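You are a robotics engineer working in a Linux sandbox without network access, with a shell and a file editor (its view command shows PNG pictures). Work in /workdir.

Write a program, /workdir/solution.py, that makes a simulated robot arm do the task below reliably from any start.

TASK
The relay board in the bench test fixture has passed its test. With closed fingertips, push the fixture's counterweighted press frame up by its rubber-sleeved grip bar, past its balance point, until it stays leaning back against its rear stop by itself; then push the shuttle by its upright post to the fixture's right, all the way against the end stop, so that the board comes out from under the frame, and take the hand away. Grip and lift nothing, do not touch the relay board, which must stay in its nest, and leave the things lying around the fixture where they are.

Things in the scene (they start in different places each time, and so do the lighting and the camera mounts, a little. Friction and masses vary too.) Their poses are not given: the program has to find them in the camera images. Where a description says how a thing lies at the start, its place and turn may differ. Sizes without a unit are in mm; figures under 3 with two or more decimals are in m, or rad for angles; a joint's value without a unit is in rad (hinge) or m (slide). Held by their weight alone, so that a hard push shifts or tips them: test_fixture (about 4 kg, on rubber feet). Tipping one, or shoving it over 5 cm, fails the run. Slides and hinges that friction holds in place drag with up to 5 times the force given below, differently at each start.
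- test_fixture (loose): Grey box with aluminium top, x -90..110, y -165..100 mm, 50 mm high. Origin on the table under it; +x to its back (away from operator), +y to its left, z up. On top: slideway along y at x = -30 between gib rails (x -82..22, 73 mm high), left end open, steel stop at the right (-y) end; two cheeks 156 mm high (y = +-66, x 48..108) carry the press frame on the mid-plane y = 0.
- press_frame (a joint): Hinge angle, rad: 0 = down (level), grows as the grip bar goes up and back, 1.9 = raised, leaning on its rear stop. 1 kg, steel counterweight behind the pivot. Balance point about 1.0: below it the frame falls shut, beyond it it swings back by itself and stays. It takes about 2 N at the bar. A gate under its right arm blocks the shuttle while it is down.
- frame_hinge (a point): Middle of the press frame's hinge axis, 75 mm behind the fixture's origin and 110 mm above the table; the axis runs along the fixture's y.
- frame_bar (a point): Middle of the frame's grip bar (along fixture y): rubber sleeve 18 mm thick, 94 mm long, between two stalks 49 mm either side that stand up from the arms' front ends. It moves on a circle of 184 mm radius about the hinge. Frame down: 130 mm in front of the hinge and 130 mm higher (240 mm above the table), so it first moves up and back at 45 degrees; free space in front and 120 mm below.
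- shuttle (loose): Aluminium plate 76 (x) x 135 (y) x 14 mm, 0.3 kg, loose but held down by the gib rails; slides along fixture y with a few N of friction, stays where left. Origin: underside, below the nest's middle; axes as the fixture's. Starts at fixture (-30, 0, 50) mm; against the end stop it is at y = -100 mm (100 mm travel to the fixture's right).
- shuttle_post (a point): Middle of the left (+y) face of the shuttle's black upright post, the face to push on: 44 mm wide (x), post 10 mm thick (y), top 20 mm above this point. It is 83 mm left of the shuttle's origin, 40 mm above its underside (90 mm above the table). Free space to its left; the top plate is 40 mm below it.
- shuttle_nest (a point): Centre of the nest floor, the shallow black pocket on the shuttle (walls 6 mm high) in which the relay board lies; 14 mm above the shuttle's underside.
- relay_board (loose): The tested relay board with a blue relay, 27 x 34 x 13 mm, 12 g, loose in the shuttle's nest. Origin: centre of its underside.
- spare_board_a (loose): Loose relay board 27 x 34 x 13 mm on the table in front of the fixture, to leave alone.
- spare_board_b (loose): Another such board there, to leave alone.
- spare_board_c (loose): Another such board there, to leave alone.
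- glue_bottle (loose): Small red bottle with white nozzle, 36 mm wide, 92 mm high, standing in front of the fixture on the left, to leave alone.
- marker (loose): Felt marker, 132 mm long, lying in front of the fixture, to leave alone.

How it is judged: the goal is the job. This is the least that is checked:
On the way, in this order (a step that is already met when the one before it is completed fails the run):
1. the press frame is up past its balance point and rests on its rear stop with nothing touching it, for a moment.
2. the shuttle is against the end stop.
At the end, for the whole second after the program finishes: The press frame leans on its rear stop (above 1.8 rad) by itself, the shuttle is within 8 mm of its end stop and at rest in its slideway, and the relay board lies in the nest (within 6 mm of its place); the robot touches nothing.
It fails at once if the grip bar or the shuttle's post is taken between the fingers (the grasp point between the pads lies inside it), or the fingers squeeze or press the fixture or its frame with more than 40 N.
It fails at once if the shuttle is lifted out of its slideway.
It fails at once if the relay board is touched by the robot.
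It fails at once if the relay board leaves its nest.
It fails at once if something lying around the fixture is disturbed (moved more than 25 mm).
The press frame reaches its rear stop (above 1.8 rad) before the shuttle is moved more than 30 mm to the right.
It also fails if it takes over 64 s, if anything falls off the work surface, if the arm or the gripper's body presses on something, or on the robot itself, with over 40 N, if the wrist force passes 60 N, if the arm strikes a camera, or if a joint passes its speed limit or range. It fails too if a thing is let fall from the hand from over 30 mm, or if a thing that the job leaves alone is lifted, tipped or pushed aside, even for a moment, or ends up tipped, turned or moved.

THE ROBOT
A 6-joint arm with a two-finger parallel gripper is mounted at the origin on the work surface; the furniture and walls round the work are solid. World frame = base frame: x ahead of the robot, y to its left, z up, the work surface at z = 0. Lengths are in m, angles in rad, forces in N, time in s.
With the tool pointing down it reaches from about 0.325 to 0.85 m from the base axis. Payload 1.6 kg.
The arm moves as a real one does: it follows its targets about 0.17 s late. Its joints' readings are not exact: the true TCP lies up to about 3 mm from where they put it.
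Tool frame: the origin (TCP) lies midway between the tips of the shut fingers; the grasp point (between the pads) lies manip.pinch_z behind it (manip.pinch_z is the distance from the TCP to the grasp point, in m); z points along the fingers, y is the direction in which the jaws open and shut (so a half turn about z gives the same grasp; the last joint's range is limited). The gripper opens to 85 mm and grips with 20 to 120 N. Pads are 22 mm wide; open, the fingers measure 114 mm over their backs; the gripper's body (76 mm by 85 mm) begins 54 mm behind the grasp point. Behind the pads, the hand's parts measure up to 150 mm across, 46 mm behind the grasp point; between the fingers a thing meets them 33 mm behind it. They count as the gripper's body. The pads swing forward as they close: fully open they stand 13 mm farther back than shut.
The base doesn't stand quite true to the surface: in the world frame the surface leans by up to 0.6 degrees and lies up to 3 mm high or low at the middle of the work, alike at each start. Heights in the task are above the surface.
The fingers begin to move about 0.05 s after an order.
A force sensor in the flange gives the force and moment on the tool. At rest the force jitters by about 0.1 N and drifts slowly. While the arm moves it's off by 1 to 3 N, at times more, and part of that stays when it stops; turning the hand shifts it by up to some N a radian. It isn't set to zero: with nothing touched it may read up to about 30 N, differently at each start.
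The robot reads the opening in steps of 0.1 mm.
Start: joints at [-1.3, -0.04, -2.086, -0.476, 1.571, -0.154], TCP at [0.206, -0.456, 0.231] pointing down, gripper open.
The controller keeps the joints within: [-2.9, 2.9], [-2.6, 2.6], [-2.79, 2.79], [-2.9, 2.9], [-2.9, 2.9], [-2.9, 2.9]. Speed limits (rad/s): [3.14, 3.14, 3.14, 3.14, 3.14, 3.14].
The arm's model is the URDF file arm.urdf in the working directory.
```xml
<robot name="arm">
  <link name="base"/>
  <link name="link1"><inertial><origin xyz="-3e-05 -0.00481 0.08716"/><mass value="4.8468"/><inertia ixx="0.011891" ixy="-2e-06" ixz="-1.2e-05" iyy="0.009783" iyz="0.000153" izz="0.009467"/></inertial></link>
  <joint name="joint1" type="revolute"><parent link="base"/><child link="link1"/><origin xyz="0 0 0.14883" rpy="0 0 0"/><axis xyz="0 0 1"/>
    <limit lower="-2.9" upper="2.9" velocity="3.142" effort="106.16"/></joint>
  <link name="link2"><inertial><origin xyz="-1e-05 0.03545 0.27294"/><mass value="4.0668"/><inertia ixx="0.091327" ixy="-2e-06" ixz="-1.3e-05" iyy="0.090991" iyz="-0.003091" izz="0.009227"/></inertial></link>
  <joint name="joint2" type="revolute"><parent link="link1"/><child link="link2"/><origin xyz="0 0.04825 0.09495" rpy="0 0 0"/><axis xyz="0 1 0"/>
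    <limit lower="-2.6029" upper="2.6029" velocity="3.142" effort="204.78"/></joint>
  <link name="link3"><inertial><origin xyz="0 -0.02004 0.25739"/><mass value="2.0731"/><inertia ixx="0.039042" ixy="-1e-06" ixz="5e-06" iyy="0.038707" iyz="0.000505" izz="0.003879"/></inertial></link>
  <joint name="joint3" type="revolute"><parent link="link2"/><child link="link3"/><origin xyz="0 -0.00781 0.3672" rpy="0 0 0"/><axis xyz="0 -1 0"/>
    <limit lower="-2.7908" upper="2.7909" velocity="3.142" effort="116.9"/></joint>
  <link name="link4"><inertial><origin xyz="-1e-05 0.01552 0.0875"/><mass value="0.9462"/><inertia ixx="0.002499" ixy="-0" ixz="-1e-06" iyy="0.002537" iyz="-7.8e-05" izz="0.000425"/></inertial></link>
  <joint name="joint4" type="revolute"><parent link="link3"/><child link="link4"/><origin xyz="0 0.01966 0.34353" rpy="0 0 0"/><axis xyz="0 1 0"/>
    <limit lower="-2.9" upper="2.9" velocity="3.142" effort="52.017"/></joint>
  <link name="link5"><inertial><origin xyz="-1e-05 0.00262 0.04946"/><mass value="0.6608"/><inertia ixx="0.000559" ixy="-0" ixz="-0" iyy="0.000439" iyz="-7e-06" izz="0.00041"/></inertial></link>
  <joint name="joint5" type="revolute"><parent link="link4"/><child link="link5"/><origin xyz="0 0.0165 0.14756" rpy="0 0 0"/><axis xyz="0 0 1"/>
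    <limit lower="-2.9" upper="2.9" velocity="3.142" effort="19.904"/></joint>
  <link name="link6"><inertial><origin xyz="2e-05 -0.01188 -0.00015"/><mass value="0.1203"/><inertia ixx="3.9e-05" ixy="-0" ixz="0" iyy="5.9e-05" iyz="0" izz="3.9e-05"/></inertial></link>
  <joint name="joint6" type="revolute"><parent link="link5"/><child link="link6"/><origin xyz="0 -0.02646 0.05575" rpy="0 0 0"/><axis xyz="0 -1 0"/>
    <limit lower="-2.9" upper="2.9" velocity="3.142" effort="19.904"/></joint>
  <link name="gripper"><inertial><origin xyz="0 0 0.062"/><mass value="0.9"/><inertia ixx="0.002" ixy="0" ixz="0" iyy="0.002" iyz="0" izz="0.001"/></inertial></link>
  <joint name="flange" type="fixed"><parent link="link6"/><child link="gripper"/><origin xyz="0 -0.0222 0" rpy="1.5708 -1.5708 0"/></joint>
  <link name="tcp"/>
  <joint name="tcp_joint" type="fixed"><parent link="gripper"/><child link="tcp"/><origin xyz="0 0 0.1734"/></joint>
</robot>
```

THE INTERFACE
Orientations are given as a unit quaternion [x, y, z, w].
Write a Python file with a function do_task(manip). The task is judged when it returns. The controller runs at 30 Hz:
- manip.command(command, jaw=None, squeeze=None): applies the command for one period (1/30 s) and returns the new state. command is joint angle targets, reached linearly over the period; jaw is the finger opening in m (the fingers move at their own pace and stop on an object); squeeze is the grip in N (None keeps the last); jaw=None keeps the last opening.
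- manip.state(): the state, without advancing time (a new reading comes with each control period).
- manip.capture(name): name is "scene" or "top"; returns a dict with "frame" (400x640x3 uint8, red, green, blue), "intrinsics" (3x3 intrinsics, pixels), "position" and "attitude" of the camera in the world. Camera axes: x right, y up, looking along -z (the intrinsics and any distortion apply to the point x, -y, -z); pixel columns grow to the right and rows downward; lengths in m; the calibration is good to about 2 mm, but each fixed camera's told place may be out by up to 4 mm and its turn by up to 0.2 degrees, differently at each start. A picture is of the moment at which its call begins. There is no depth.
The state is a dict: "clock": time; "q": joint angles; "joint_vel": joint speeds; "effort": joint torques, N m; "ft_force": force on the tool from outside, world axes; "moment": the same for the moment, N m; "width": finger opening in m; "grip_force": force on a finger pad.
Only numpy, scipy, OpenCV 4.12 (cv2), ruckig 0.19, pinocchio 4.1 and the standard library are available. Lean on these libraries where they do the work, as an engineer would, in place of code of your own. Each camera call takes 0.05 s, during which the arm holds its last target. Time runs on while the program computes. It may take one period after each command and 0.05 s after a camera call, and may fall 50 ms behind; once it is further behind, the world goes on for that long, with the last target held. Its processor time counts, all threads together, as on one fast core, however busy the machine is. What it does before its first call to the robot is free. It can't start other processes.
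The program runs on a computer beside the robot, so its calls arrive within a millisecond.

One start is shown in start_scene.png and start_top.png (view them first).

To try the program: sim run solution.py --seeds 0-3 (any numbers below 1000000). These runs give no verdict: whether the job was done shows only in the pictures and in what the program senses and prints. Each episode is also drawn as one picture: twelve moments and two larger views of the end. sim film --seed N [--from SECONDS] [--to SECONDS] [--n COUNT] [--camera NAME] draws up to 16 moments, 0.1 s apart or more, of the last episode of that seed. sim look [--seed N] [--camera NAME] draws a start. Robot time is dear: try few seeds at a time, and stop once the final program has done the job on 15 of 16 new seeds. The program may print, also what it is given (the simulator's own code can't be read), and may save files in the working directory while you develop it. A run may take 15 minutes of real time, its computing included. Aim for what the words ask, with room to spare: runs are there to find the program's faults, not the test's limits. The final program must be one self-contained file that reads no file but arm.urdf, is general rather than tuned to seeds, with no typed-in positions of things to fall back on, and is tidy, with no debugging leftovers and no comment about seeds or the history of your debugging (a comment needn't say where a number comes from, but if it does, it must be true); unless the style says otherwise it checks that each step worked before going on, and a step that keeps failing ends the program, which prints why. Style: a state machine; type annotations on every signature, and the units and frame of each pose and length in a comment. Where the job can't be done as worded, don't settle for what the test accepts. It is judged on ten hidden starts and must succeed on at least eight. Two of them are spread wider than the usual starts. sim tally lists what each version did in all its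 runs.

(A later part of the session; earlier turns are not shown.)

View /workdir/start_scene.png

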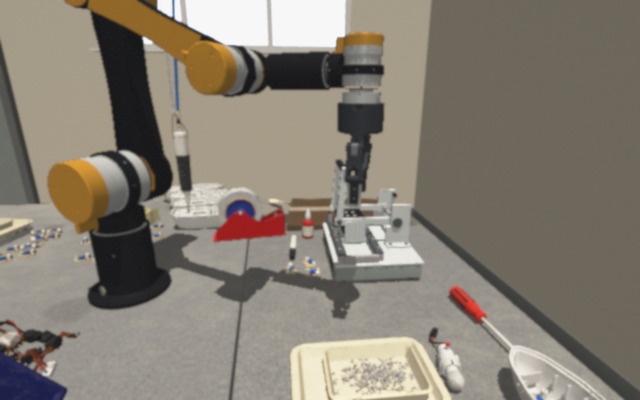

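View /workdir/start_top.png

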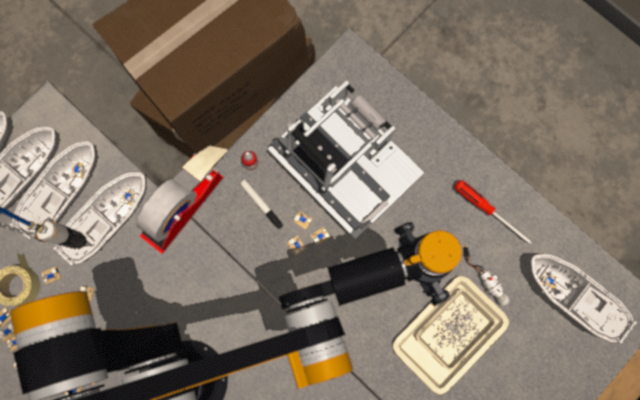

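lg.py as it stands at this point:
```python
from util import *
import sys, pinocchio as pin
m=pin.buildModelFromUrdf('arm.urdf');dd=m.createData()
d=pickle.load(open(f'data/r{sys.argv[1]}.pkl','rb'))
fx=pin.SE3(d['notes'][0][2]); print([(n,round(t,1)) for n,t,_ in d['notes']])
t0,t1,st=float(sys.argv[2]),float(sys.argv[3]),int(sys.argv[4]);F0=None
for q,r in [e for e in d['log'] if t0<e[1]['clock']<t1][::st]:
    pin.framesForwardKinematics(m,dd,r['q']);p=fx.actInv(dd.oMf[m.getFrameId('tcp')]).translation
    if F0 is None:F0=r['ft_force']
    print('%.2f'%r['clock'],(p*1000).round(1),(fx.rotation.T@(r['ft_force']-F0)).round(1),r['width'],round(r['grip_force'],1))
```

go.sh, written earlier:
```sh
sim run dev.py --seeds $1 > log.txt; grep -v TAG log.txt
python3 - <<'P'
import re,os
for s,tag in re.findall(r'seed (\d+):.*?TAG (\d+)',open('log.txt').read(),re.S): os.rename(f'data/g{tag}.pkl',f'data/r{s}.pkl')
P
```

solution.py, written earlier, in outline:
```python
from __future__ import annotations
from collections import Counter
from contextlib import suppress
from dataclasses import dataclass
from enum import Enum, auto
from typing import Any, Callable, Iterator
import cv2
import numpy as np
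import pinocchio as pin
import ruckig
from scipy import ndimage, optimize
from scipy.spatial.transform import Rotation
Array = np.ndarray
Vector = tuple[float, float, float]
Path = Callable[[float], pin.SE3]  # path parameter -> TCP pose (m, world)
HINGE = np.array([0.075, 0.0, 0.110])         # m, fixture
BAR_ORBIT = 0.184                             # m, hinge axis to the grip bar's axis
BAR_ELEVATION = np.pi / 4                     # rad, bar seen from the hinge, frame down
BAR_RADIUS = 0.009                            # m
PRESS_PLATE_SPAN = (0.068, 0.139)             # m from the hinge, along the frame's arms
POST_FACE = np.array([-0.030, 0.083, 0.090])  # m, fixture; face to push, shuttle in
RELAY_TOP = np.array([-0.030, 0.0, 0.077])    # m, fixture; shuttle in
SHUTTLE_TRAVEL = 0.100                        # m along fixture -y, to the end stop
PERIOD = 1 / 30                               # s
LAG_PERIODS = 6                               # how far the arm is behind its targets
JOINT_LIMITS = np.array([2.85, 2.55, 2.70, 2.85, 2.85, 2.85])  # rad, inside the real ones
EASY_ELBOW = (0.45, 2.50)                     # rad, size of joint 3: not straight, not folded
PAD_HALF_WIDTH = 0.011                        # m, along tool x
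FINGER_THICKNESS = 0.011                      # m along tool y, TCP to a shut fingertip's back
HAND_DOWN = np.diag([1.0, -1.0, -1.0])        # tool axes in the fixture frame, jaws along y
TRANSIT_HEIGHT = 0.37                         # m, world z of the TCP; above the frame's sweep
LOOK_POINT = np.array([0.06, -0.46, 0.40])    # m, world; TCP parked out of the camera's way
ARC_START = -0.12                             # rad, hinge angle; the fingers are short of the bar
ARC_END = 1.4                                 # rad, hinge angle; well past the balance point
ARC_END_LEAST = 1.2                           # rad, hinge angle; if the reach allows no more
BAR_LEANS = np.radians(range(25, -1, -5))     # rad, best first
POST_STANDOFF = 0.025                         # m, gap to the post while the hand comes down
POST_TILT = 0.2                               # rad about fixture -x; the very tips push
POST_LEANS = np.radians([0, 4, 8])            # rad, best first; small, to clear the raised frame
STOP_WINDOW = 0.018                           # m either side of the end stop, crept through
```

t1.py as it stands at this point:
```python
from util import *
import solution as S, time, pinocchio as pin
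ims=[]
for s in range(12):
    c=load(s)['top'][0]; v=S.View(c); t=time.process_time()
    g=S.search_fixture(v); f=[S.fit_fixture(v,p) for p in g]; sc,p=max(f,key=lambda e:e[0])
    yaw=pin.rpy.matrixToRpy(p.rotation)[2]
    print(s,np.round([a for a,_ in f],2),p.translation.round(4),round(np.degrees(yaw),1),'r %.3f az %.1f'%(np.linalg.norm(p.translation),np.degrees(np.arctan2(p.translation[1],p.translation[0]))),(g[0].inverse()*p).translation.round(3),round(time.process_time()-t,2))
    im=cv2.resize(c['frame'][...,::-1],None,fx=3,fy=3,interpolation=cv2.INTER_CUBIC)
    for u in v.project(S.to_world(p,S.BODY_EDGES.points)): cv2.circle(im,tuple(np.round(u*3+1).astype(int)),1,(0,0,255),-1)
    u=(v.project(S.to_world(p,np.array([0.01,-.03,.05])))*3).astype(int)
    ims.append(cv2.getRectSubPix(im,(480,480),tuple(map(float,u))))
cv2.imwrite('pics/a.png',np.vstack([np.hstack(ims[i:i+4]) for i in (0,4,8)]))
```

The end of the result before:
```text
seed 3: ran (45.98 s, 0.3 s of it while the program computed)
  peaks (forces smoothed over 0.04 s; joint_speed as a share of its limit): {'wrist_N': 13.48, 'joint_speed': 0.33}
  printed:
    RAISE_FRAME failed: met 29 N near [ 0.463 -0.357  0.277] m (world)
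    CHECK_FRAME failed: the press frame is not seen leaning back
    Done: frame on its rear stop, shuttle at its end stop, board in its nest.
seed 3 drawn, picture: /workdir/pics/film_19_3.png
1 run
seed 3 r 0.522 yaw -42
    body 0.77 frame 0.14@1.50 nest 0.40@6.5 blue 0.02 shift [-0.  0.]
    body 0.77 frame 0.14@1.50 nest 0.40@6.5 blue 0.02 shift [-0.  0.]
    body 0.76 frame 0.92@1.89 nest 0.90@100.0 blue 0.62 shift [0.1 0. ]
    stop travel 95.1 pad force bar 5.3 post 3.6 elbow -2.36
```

```bash
cd /workdir; sed -i "s/^fx=pin.*/import solution as S;v=S.View(d['shots'][0][2]);fx=S.measure_fixture(v,S.search_fixture(v))/" lg.py; python3 lg.py 3 6.3 13 4; echo; python3 lg.py 3 18.5 23 4; echo; python3 lg.py 6 6.3 10 4
```

```text
6.33 [-104.7   -0.3  196.9] [0. 0. 0.] 0.0 0.0
6.46 [-104.7   -0.2  196.7] [0.1 0.1 0.1] 0.0 0.0
6.59 [-104.3    0.   196.2] [-0.5  0.4  0. ] 0.0 0.0
6.72 [-98.9   0.  199.4] [-0.6  0.5 -1.7] 0.0 0.0
6.86 [-89.8  -0.  204.4] [-1.1  0.4 -2.1] 0.0 0.0
6.99 [-80.8  -0.  209.7] [ 0.9  0.  -1.7] 0.0 0.0
7.12 [-75.1  -0.  214.6] [-1.4 -0.2 -3.1] 0.0 0.9
7.26 [-70.1   0.  219.6] [-3.5 -1.  -0.9] 0.0 1.7
7.39 [-65.   -0.  224.5] [-3.4 -0.9 -1.8] 0.0 1.3
7.53 [-59.8  -0.  229.1] [-1.5  0.  -2.1] 0.0 0.9
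7.66 [-54.6  -0.  233.5] [-1.6 -0.6 -2.5] 0.0 0.6
7.79 [-49.1   0.  237.8] [-1.8 -1.  -2.5] 0.0 0.6
7.92 [-43.6   0.  241.9] [-1.7 -0.6 -1.7] 0.0 0.6
8.06 [-37.9   0.  245.8] [-1.2 -0.7 -2.4] 0.0 0.6
8.19 [-32.1  -0.  249.5] [-0.9 -1.4 -2.9] 0.0 0.6
8.32 [-26.2  -0.  252.9] [-1.3 -0.8 -2.4] 0.0 0.6
8.46 [-20.2  -0.  256.1] [-2.  -0.5 -2.3] 0.0 0.5
8.59 [-14.2  -0.  259.1] [-1.4  0.1 -2.4] 0.0 0.6
8.72 [ -8.   -0.  261.9] [-1.5  0.1 -2.8] 0.0 0.5
8.86 [ -1.7  -0.  264.4] [-1.4 -0.6 -2.9] 0.0 0.5
8.99 [  4.6  -0.  266.7] [-0.7 -0.3 -2.2] 0.0 0.5
9.12 [ 11.   -0.  268.8] [-0.7 -0.9 -1.9] 0.0 0.5
9.26 [ 17.5  -0.  270.7] [-1.7 -1.1 -2. ] 0.0 0.5
9.39 [ 24.   -0.  272.3] [-1.3 -1.5 -2.6] 0.0 0.5
9.53 [ 30.5  -0.  273.7] [-1.4 -0.8 -1.3] 0.0 0.4
9.66 [ 37.1  -0.  274.8] [-1.4 -0.5 -1.6] 0.0 0.4
9.79 [ 43.7   0.  275.8] [-1.8 -0.5 -2. ] 0.0 0.4
9.93 [ 50.3  -0.  276.4] [-0.4 -0.4 -0.9] 0.0 0.4
10.06 [ 57.   -0.  276.9] [-1.8 -0.3 -2.4] 0.0 0.4
10.19 [ 59.1  -0.  277.1] [ 0.7 -0.9 -0.8] 0.0 0.0
10.32 [ 49.7   0.6 276. ] [ 0.4 -1.3 -1.3] 0.0 0.0
10.46 [ 37.    0.9 274.7] [-0.3 -2.1 -0.8] 0.0 0.0
10.59 [ 23.9   0.9 272.2] [ 0.1 -0.5 -1.1] 0.0 0.2
10.72 [ 11.    1.  268.8] [ 0.3  0.4 -1.2] -0.0 0.4
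10.86 [ -1.6   1.1 264.6] [-0.3  1.1  0.3] -0.0 0.6
10.99 [-14.    1.1 259.5] [-0.3 -0.   1.4] -0.0 0.9
11.12 [-26.    1.2 253.4] [-2.5  0.9  1.1] -0.0 1.3
11.26 [-37.6   1.2 246.5] [-3.6 -0.2  2.3] -0.0 1.8
11.39 [-48.8   1.2 238.8] [-4.6 -1.1  4.2] -0.0 2.6
11.53 [-59.3   1.2 230.3] [-7.4 -0.7  6.7] -0.0 3.7
11.66 [-69.4   1.3 221. ] [-9.6 -1.4  8.2] -0.0 5.3
11.79 [-82.3   1.1 210.1] [-0.1 -0.7 -1.6] 0.0 0.0
11.93 [-97.4   0.8 200.9] [-0.3  0.4 -0.6] 0.0 0.0
12.06 [-103.1    1.8  197.8] [ 0.4 -0.7 -1. ] 0.0 0.0
12.19 [-104.3    1.4  197. ] [ 0.6 -0.2 -0.8] 0.0 0.0
12.32 [-105.3    0.2  197.7] [ 0.7  0.1 -2. ] 0.0 0.0
12.46 [-105.6   -1.   208.5] [ 0.2 -0.6 -3.3] 0.0 0.0
12.59 [-104.9   -1.1  231.6] [-0.7 -0.2 -2.9] 0.0 0.0
12.72 [-104.5   -1.1  259.7] [-0.2  1.4 -1.1] 0.0 0.0
12.86 [-104.4   -1.1  288.8] [-0.8 -0.6 -2.3] 0.0 0.0
12.99 [-104.4   -1.1  318.1] [-0.6  0.3 -0.9] 0.0 0.0

18.51 [-104.8   -1.3  198.2] [0. 0. 0.] 0.0 0.0
18.64 [-104.7   -0.7  197.2] [-1.1  0.6 -0.4] 0.0 0.0
18.77 [-104.7   -0.3  196.9] [-1.3  0.3 -0.4] 0.0 0.0
18.91 [-1.047e+02 -1.000e-01  1.967e+02] [-1.1  0.7 -0.1] 0.0 0.0
19.04 [-1.043e+02  1.000e-01  1.962e+02] [-1.5  0.3 -0.7] 0.0 0.0
19.18 [-9.890e+01  1.000e-01  1.994e+02] [-1.2 -0.5 -1. ] 0.0 0.0
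19.31 [-89.8   0.  204.4] [-1.  -0.1 -1.3] 0.0 0.0
19.44 [-80.8  -0.  209.7] [-1.6 -0.3 -0.5] 0.0 0.0
19.57 [-75.1  -0.  214.7] [-2.4  0.5 -1.4] 0.0 0.8
19.71 [-70.1   0.  219.6] [-4.7 -0.  -0.3] 0.0 1.7
19.84 [-65.    0.  224.5] [-3.1  0.1 -0.2] 0.0 1.3
19.98 [-59.9   0.  229.1] [-3.8 -0.1 -0.4] 0.0 0.9
20.11 [-54.6   0.  233.6] [-2.1 -0.6 -3.2] 0.0 0.7
20.24 [-49.2   0.  237.8] [-2.8 -0.6 -2.8] 0.0 0.6
20.38 [-43.6   0.  241.9] [-3.  -0.2 -2.4] 0.0 0.6
20.51 [-37.9   0.  245.8] [-3.1 -0.4 -1. ] 0.0 0.6
20.64 [-32.2   0.  249.4] [-3.   0.2 -2.3] 0.0 0.6
20.77 [-26.3   0.  252.9] [-2.8 -0.7 -2.5] 0.0 0.6
20.91 [-20.3   0.  256.1] [-2.1  0.4 -1.8] 0.0 0.6
21.04 [-14.2   0.  259.1] [-3.5 -0.  -2. ] 0.0 0.5
21.18 [ -8.    0.  261.9] [-2.2  0.2 -1.7] 0.0 0.5
21.31 [ -1.7   0.  264.4] [-2.5  0.5 -2.2] 0.0 0.5
21.44 [  4.6   0.  266.7] [-3.3  0.2 -1.6] 0.0 0.5
21.57 [ 11.    0.  268.8] [-3.4 -0.6 -1.5] 0.0 0.5
21.71 [ 17.5   0.  270.7] [-1.9  0.4 -0.8] 0.0 0.5
21.84 [ 24.    0.  272.3] [-2.8 -0.1 -0.9] 0.0 0.5
21.98 [ 30.5   0.  273.7] [-2.7  0.1 -2. ] 0.0 0.4
22.11 [ 37.1   0.  274.9] [-1.5 -0.9 -2.1] 0.0 0.4
22.24 [ 43.7   0.  275.8] [-2.8 -0.4 -1.6] 0.0 0.4
22.38 [ 50.3   0.  276.5] [-3.2  0.  -1.2] 0.0 0.4
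22.51 [5.690e+01 1.000e-01 2.769e+02] [-2.7 -0.4 -0.7] 0.0 0.4
22.64 [ 63.6   0.  277.1] [-1.8 -0.  -0.8] 0.0 0.3
22.77 [ 70.2   0.  277.1] [-2.5  0.9 -1.6] 0.0 0.3
22.91 [ 76.8   0.  276.7] [-2.4  0.1 -0.3] 0.0 0.3

6.33 [-104.6   -0.7  196.9] [0. 0. 0.] 0.0 0.0
6.46 [-104.7   -0.3  196.8] [ 0.4 -1.  -0.2] 0.0 0.0
6.59 [-104.8   -0.2  196.4] [ 0.2 -0.8 -0.4] 0.0 0.0
6.72 [-102.2    0.2  197.4] [-0.6  0.8 -0.4] 0.0 0.0
6.86 [-94.8   1.2 201.8] [-0.3 -0.4  0.1] 0.0 0.0
6.99 [-85.1   1.2 207.1] [-0.4 -0.9  0. ] 0.0 0.0
7.12 [-77.6  -0.4 212.3] [-0.1 -3.4  0.2] 0.0 0.0
7.26 [-7.280e+01 -2.000e-01  2.168e+02] [-4.2 -1.  -0.4] 0.0 2.1
7.39 [-6.750e+01 -2.000e-01  2.221e+02] [-3.6 -1.3  0.2] 0.0 1.6
7.53 [-6.240e+01 -2.000e-01  2.269e+02] [-2.3 -2.2 -1.3] 0.0 1.4
7.66 [-5.720e+01 -2.000e-01  2.314e+02] [-2.5 -1.7 -0.7] 0.0 1.1
7.79 [-5.180e+01 -2.000e-01  2.357e+02] [-1.8 -2.4 -1.1] 0.0 0.9
7.92 [-4.640e+01 -1.000e-01  2.399e+02] [-1.1 -1.7 -1.3] 0.0 0.9
8.06 [-4.080e+01 -1.000e-01  2.439e+02] [-1.8 -1.9 -2.4] 0.0 0.8
8.19 [-35.1  -0.  247.6] [-1.6 -1.5 -1.3] 0.0 0.7
8.32 [-29.2  -0.  251.2] [-1.9 -1.7 -1.1] 0.0 0.7
8.46 [-23.3   0.  254.5] [-2.4 -2.1 -1.7] 0.0 0.7
8.59 [-17.2   0.  257.6] [-1.7 -1.5 -1.5] 0.0 0.7
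8.72 [-11.1   0.  260.5] [-1.3 -1.2 -1.1] 0.0 0.7
8.86 [ -4.9   0.  263.2] [-1.2 -1.8 -1.6] 0.0 0.6
8.99 [  1.4   0.  265.6] [-1.5 -0.4 -1.4] 0.0 0.6
9.12 [  7.8   0.  267.8] [-1.5 -0.9 -1.6] 0.0 0.6
9.26 [ 14.3  -0.  269.8] [-0.7 -1.3 -1.9] 0.0 0.6
9.39 [ 20.7  -0.  271.5] [-0.3 -1.2 -2.3] 0.0 0.6
9.53 [ 27.3  -0.  273. ] [-1.5 -1.3 -1.5] 0.0 0.6
9.66 [ 33.8  -0.  274.3] [-1.1 -0.7 -2. ] 0.0 0.6
9.79 [ 40.4  -0.  275.3] [-1.2 -1.4 -0.9] 0.0 0.5
9.93 [ 47.   -0.  276.1] [-2.7 -1.4 -1.1] 0.0 0.5
```

```bash
cd /workdir; awk 'length>100' solution.py; sed -n 20,70p solution.py; sim run solution.py --seeds 1000-1007
```

```text
import ruckig
from scipy import ndimage, optimize
from scipy.spatial.transform import Rotation

Array = np.ndarray
Vector = tuple[float, float, float]
Path = Callable[[float], pin.SE3]  # path parameter -> TCP pose (m, world)

# ---- The fixture ----
HINGE = np.array([0.075, 0.0, 0.110])         # m, fixture
BAR_ORBIT = 0.184                             # m, hinge axis to the grip bar's axis
BAR_ELEVATION = np.pi / 4                     # rad, bar seen from the hinge, frame down
BAR_RADIUS = 0.009                            # m
PRESS_PLATE_SPAN = (0.068, 0.139)             # m from the hinge, along the frame's arms
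POST_FACE = np.array([-0.030, 0.083, 0.090])  # m, fixture; face to push, shuttle in
RELAY_TOP = np.array([-0.030, 0.0, 0.077])    # m, fixture; shuttle in
SHUTTLE_TRAVEL = 0.100                        # m along fixture -y, to the end stop

# ---- The robot ----
PERIOD = 1 / 30                               # s
LAG_PERIODS = 6                               # how far the arm is behind its targets
JOINT_LIMITS = np.array([2.85, 2.55, 2.70, 2.85, 2.85, 2.85])  # rad, inside the real ones
EASY_ELBOW = (0.45, 2.50)                     # rad, size of joint 3: not straight, not folded
PAD_HALF_WIDTH = 0.011                        # m, along tool x
FINGER_THICKNESS = 0.011                      # m along tool y, TCP to a shut fingertip's back
HAND_DOWN = np.diag([1.0, -1.0, -1.0])        # tool axes in the fixture frame, jaws along y
TRANSIT_HEIGHT = 0.37                         # m, world z of the TCP; above the frame's sweep
LOOK_POINT = np.array([0.06, -0.46, 0.40])    # m, world; TCP parked out of the camera's way

# ---- The pushes ----
ARC_START = -0.12                             # rad, hinge angle; the fingers are short of the bar
ARC_END = 1.4                                 # rad, hinge angle; well past the balance point
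ARC_END_LEAST = 1.2                           # rad, hinge angle; if the reach allows no more
BAR_LEANS = np.radians(range(25, -1, -5))     # rad, best first
POST_STANDOFF = 0.025                         # m, gap to the post while the hand comes down
POST_TILT = 0.2                               # rad about fixture -x; the very tips push
POST_LEANS = np.radians([0, 4, 8])            # rad, best first; small, to clear the raised frame
STOP_WINDOW = 0.018                           # m either side of the end stop, crept through
FREE_FORCE = 18.0                             # N; more than this in free space is a collision
PUSH_FORCE = 20.0                             # N, most that a push may take
STOP_FORCE = 6.0                              # N above the shuttle's drag: the end stop

# ---- The checks ----
LEAST_SUPPORT = 0.45                          # edge support at which a part counts as seen
FRAME_UP = 1.83                               # rad, least hinge angle on the rear stop
SHUTTLE_TOLERANCE = 0.004                     # m, from the end stop
MAX_FAILURES = 3                              # of any one state
LAST_RETRY = 46.0                             # s; no time is left for another try after this


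class StepFailed(Exception):
seed 1000: ran (33.49 s, 0.12 s of it while the program computed)
  peaks (forces smoothed over 0.04 s; joint_speed as a share of its limit): {'wrist_N': 8.58, 'joint_speed': 0.33}
  printed:
    Done: frame on its rear stop, shuttle at its end stop, board in its nest.
seed 1001: ran (32.52 s, 0.16 s of it while the program computed)
  peaks (forces smoothed over 0.04 s; joint_speed as a share of its limit): {'wrist_N': 8.49, 'joint_speed': 0.33}
  printed:
    Done: frame on its rear stop, shuttle at its end stop, board in its nest.
seed 1002: ran (33.36 s, 0.23 s of it while the program computed)
  peaks (forces smoothed over 0.04 s; joint_speed as a share of its limit): {'wrist_N': 7.88, 'joint_speed': 0.33}
  printed:
    Done: frame on its rear stop, shuttle at its end stop, board in its nest.
seed 1003: ran (33.65 s, 0.12 s of it while the program computed)
  peaks (forces smoothed over 0.04 s; joint_speed as a share of its limit): {'wrist_N': 8.66, 'joint_speed': 0.33}
  printed:
    Done: frame on its rear stop, shuttle at its end stop, board in its nest.
seed 1004: ran (32.47 s, 0.21 s of it while the program computed)
  peaks (forces smoothed over 0.04 s; joint_speed as a share of its limit): {'wrist_N': 8.1, 'joint_speed': 0.33}
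  printed:
    Done: frame on its rear stop, shuttle at its end stop, board in its nest.
seed 1005: ran (32.46 s, 0.23 s of it while the program computed)
  peaks (forces smoothed over 0.04 s; joint_speed as a share of its limit): {'wrist_N': 7.45, 'joint_speed': 0.33}
  printed:
    Done: frame on its rear stop, shuttle at its end stop, board in its nest.
seed 1006: ran (33.09 s, 0.12 s of it while the program computed)
  peaks (forces smoothed over 0.04 s; joint_speed as a share of its limit): {'wrist_N': 8.55, 'joint_speed': 0.33}
  printed:
    Done: frame on its rear stop, shuttle at its end stop, board in its nest.
seed 1007: ran (32.88 s, 0.22 s of it while the program computed)
  peaks (forces smoothed over 0.04 s; joint_speed as a share of its limit): {'wrist_N': 9.39, 'joint_speed': 0.33}
  printed:
    Done: frame on its rear stop, shuttle at its end stop, board in its nest.
seed 1000 drawn, picture: /workdir/pics/film_27_1000.png
seed 1001 drawn, picture: /workdir/pics/film_27_1001.png
seed 1002 drawn, picture: /workdir/pics/film_27_1002.png
seed 1003 drawn, picture: /workdir/pics/film_27_1003.png
seed 1004 drawn, picture: /workdir/pics/film_27_1004.png
seed 1005 drawn, picture: /workdir/pics/film_27_1005.png
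seed 1006 drawn, picture: /workdir/pics/film_27_1006.png
seed 1007 drawn, picture: /workdir/pics/film_27_1007.png
8 run
```

```bash
cd /workdir; sim run solution.py --seeds 1008-1015 | grep -v drawn; python3 - <<'E'
import cv2,glob,numpy as np
A=[];B=[]
for s in range(1000,1016):
    im=cv2.imread(glob.glob(f'pics/film_*_{s}.png')[0])
    a=cv2.resize(im[675:975,220:520],None,fx=1.55,fy=1.55,interpolation=cv2.INTER_CUBIC);cv2.putText(a,str(s),(5,25),0,.8,(0,255,255),2);A.append(a)
    b=np.hstack([cv2.resize(im[y+75:y+185,x+120:x+250],None,fx=1.8,fy=1.8,interpolation=cv2.INTER_CUBIC) for x,y in((0,0),(900,450))]);cv2.putText(b,str(s),(5,20),0,.6,(0,255,255),2);B.append(b)
g=lambda L:np.vstack([np.hstack(L[i:i+4]) for i in range(0,16,4)])
cv2.imwrite('pics/a.png',g(A));cv2.imwrite('pics/b.png',g(B))
E
sim tally
```

View /workdir/pics/a.png

View /workdir/pics/b.png

```text
seed 1008: ran (33.97 s, 0.27 s of it while the program computed)
  peaks (forces smoothed over 0.04 s; joint_speed as a share of its limit): {'wrist_N': 8.43, 'joint_speed': 0.33}
  printed:
    Done: frame on its rear stop, shuttle at its end stop, board in its nest.
seed 1009: ran (33.08 s, 0.22 s of it while the program computed)
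  peaks (forces smoothed over 0.04 s; joint_speed as a share of its limit): {'wrist_N': 8.01, 'joint_speed': 0.33}
  printed:
    Done: frame on its rear stop, shuttle at its end stop, board in its nest.
seed 1010: ran (32.96 s, 0.23 s of it while the program computed)
  peaks (forces smoothed over 0.04 s; joint_speed as a share of its limit): {'wrist_N': 7.33, 'joint_speed': 0.33}
  printed:
    Done: frame on its rear stop, shuttle at its end stop, board in its nest.
seed 1011: ran (34.67 s, 0.2 s of it while the program computed)
  peaks (forces smoothed over 0.04 s; joint_speed as a share of its limit): {'wrist_N': 8.89, 'joint_speed': 0.33}
  printed:
    Done: frame on its rear stop, shuttle at its end stop, board in its nest.
seed 1012: ran (33.88 s, 0.22 s of it while the program computed)
  peaks (forces smoothed over 0.04 s; joint_speed as a share of its limit): {'wrist_N': 9.04, 'joint_speed': 0.33}
  printed:
    Done: frame on its rear stop, shuttle at its end stop, board in its nest.
seed 1013: ran (33.15 s, 0.18 s of it while the program computed)
  peaks (forces smoothed over 0.04 s; joint_speed as a share of its limit): {'wrist_N': 7.63, 'joint_speed': 0.33}
  printed:
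    Done: frame on its rear stop, shuttle at its end stop, board in its nest.
seed 1014: ran (33.63 s, 0.2 s of it while the program computed)
  peaks (forces smoothed over 0.04 s; joint_speed as a share of its limit): {'wrist_N': 7.77, 'joint_speed': 0.33}
  printed:
    Done: frame on its rear stop, shuttle at its end stop, board in its nest.
seed 1015: ran (32.95 s, 0.25 s of it while the program computed)
  peaks (forces smoothed over 0.04 s; joint_speed as a share of its limit): {'wrist_N': 16.83, 'joint_speed': 0.33}
  printed:
    Done: frame on its rear stop, shuttle at its end stop, board in its nest.
8 run
version 1, grab.py: 2 runs, on seeds 0-1; peak wrist force 0 N, highest fall 0 mm, largest shift of a thing to be left alone 0 mm
version 2, grab.py: 12 runs, on seeds 0-11; peak wrist force 0 N, highest fall 0 mm, largest shift of a thing to be left alone 0 mm
version 3, dev.py: 1 runs, on seeds 1; peak wrist force 9 N, highest fall 0 mm, largest shift of a thing to be left alone 0 mm
version 4, dev.py: 3 runs, on seeds 2,6,11; peak wrist force 9 N, highest fall 0 mm, largest shift of a thing to be left alone 0 mm
version 5, dev.py: 1 runs, on seeds 3; peak wrist force 14 N, highest fall 0 mm, largest shift of a thing to be left alone 0 mm
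version 6, solution.py as it stands: 16 runs, on seeds 1000-1015; peak wrist force 17 N, highest fall 0 mm, largest shift of a thing to be left alone 0 mm
```

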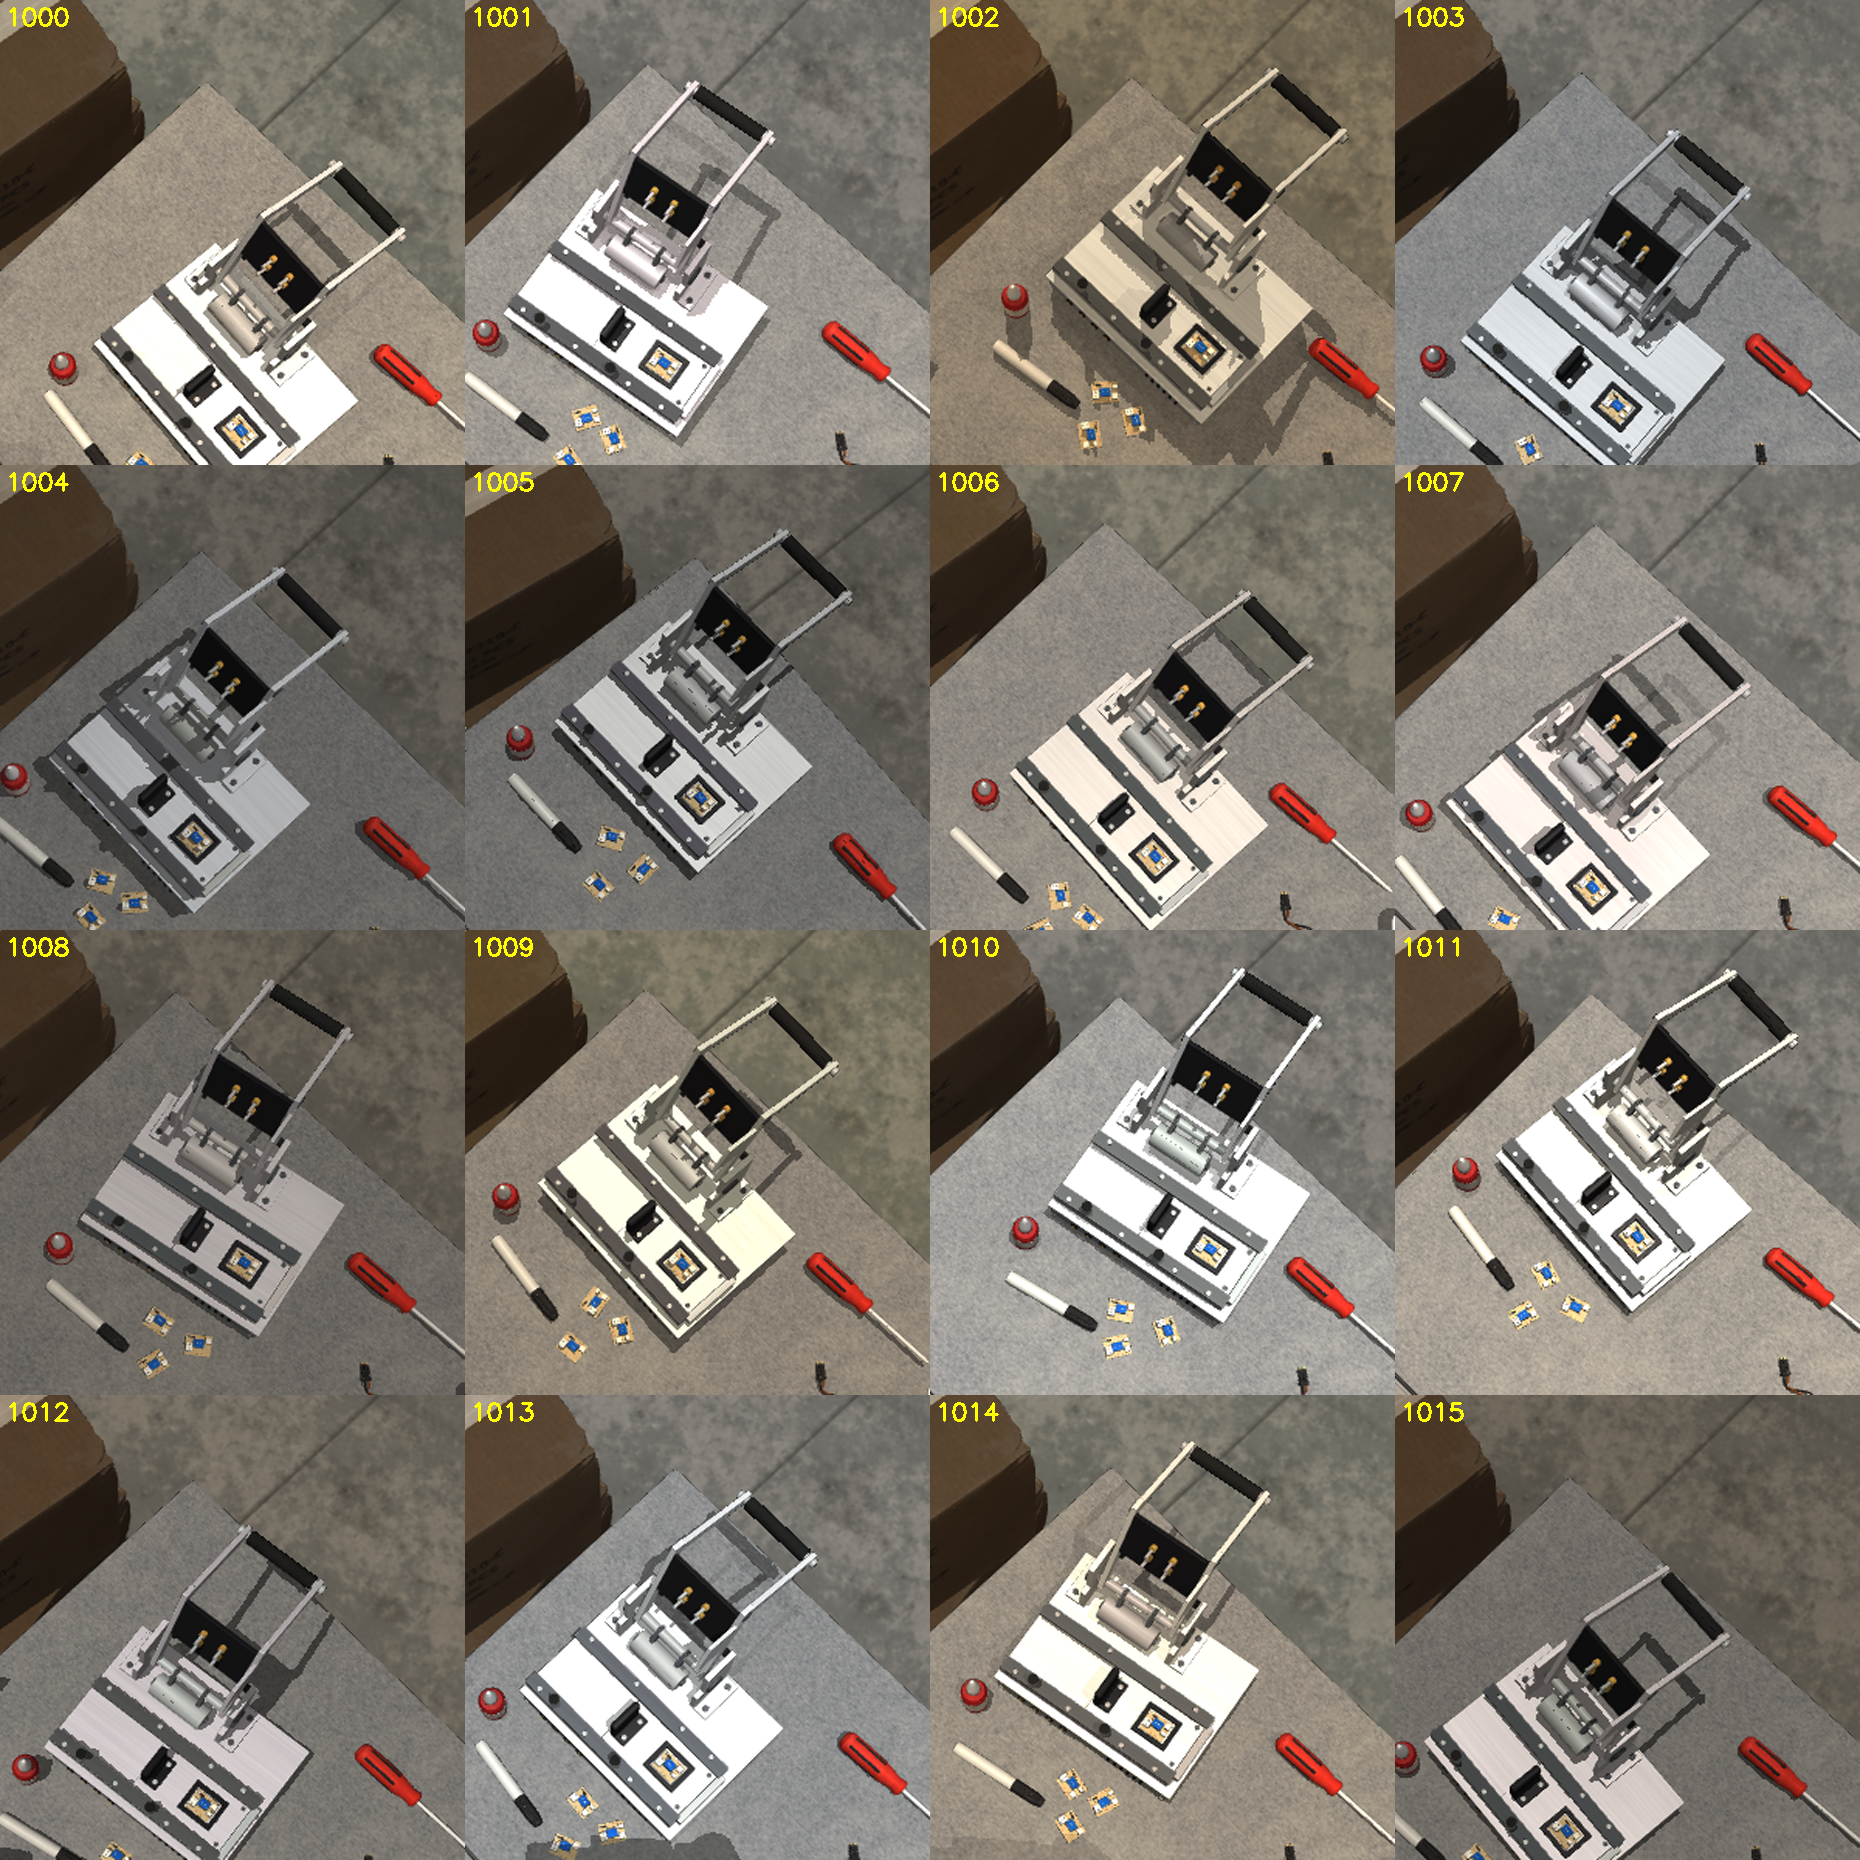

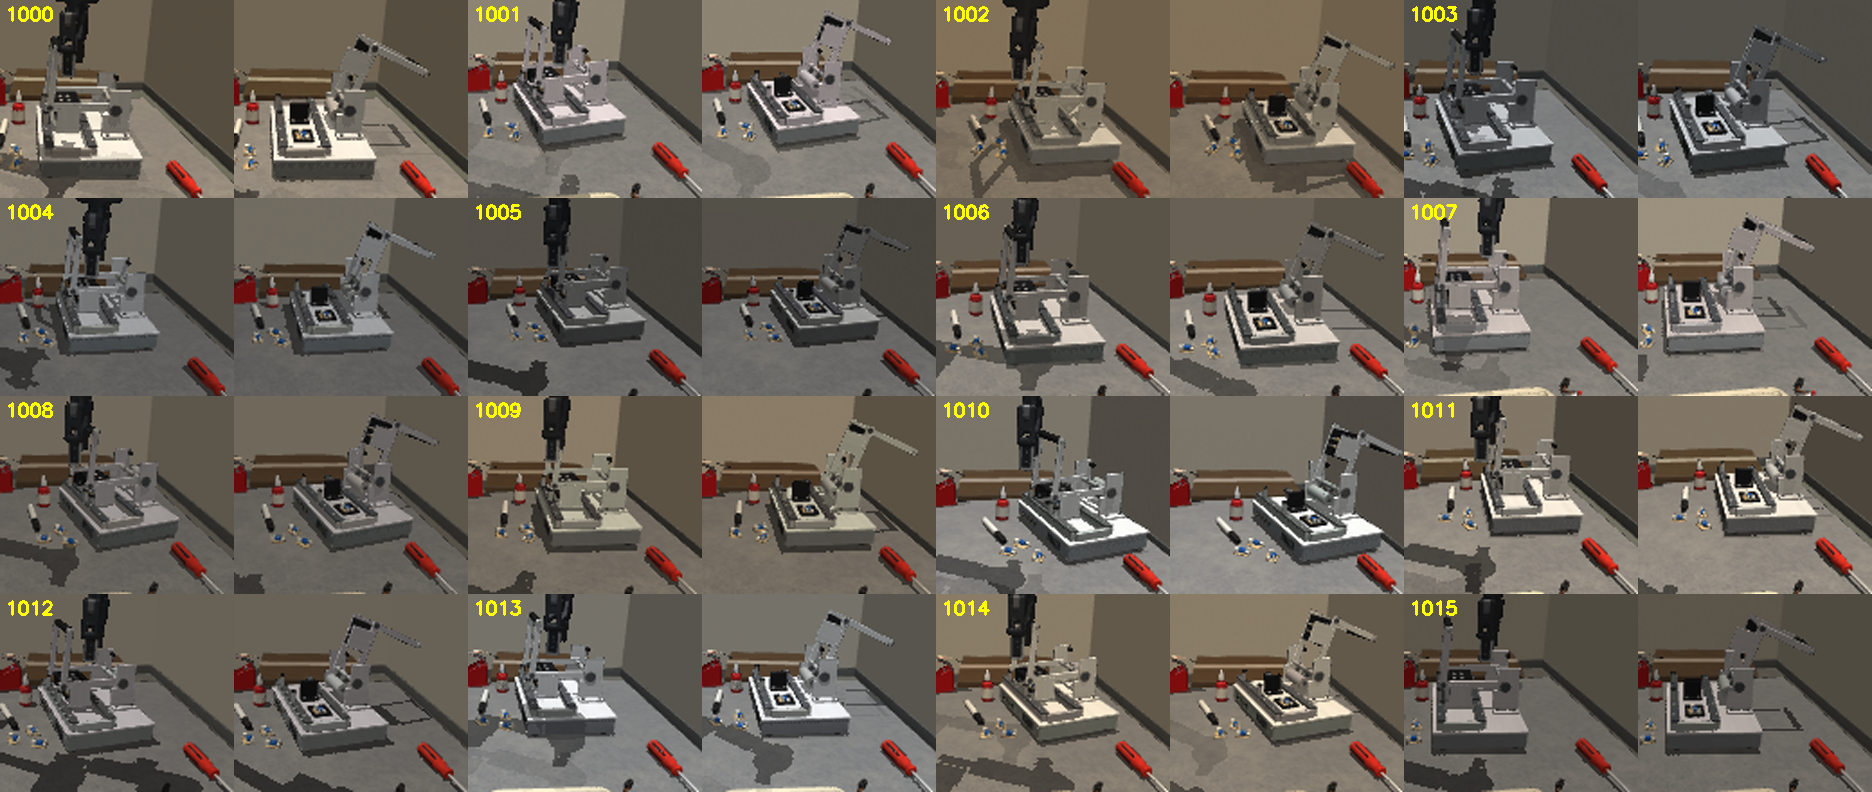

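```bash
cd /workdir; sim film --seed 1015 --from 6.6 --to 8.1 --n 16 --camera scene; mkdir -p dev && mv *.part dev.py grab.py t1.py t2.py t3.py an.py lg.py util.py go.sh log.txt data dev/; rm -rf __pycache__; ls
```

View /workdir/pics/film_35_1015.png

```text
picture: /workdir/pics/part_1_1015.png
arm.urdf
dev
pics
solution.py
start_scene.png
start_top.png
```

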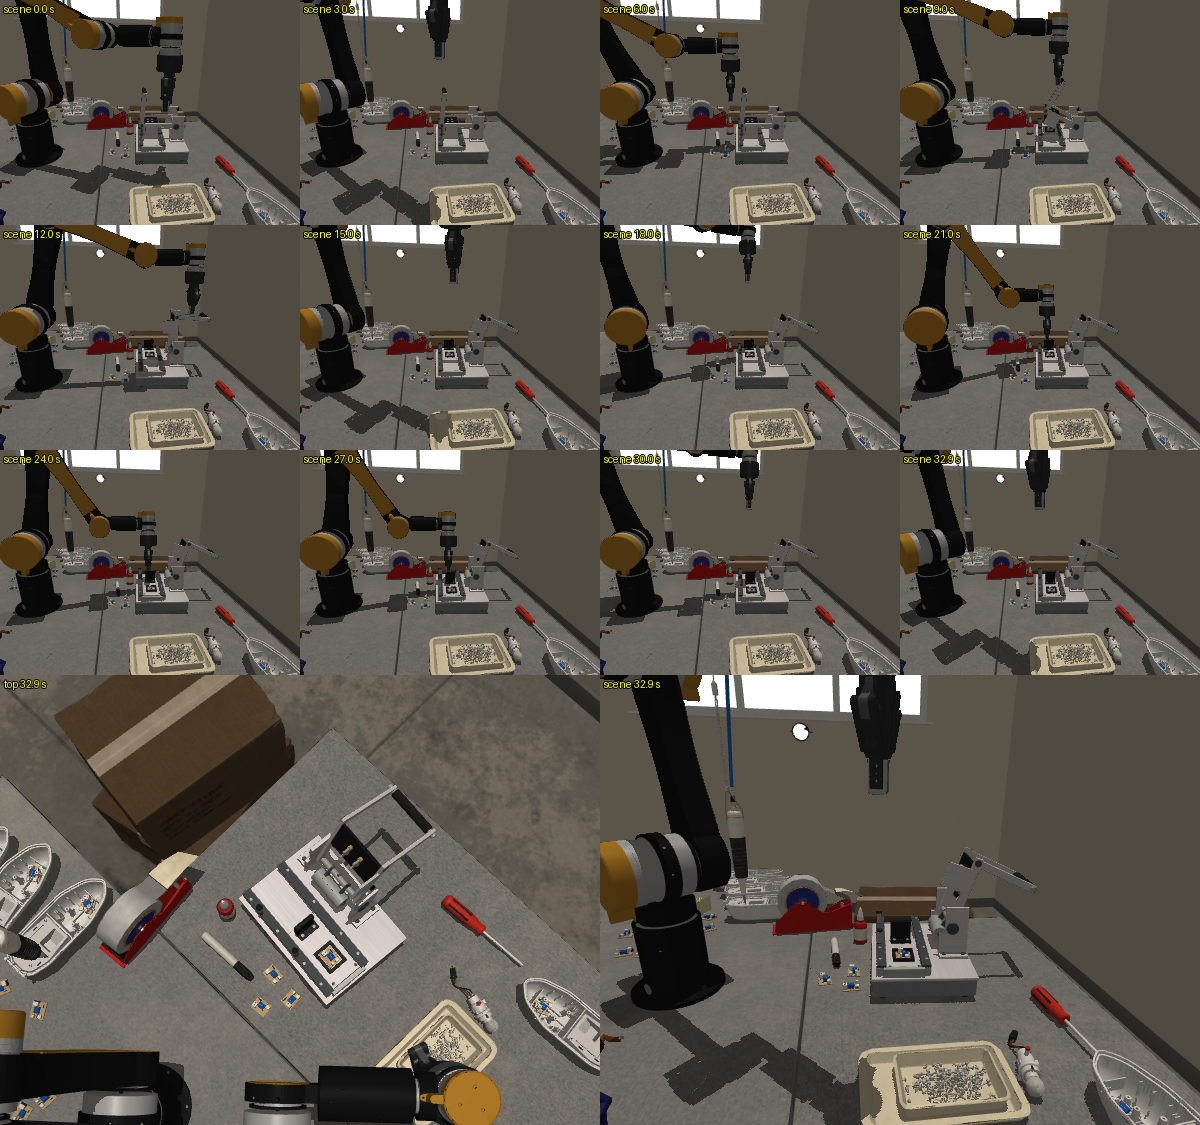

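View /workdir/pics/part_1_1015.png

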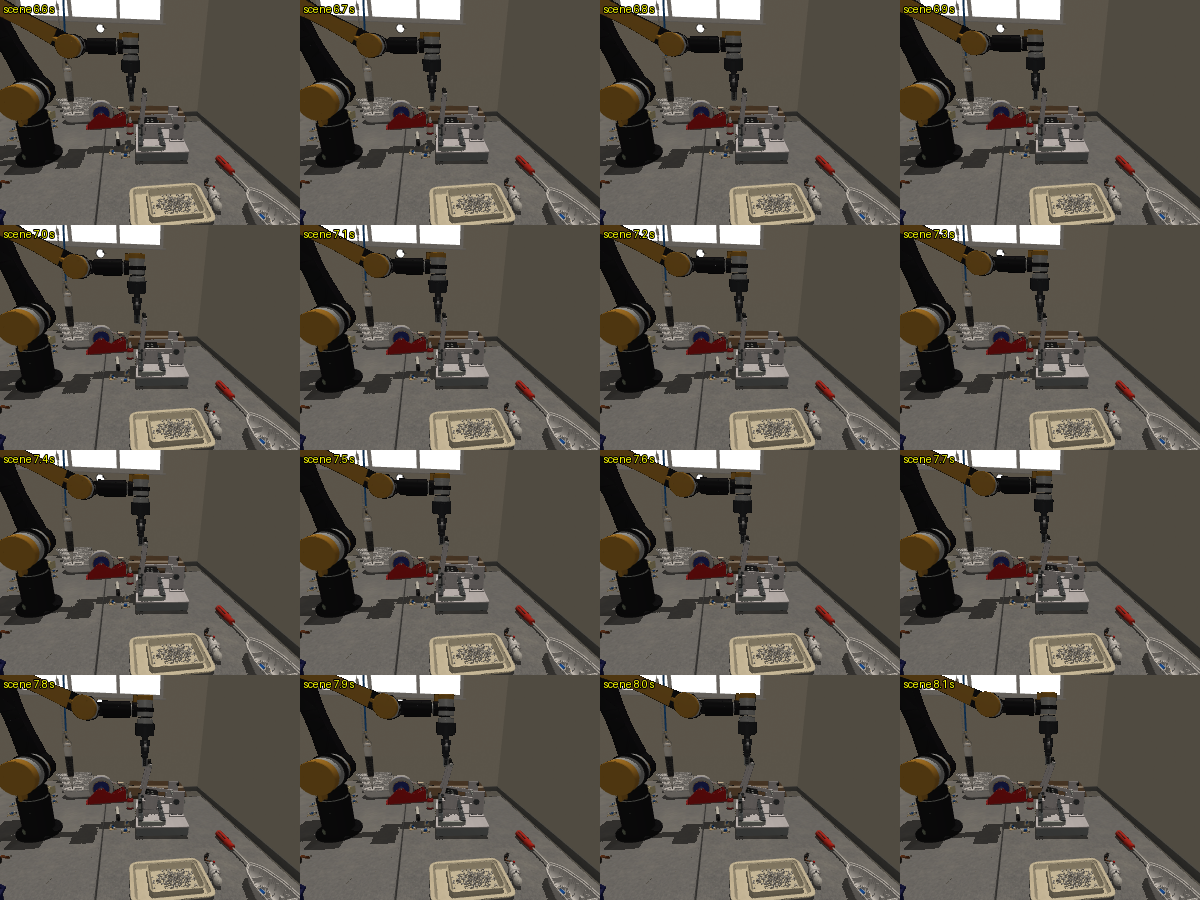

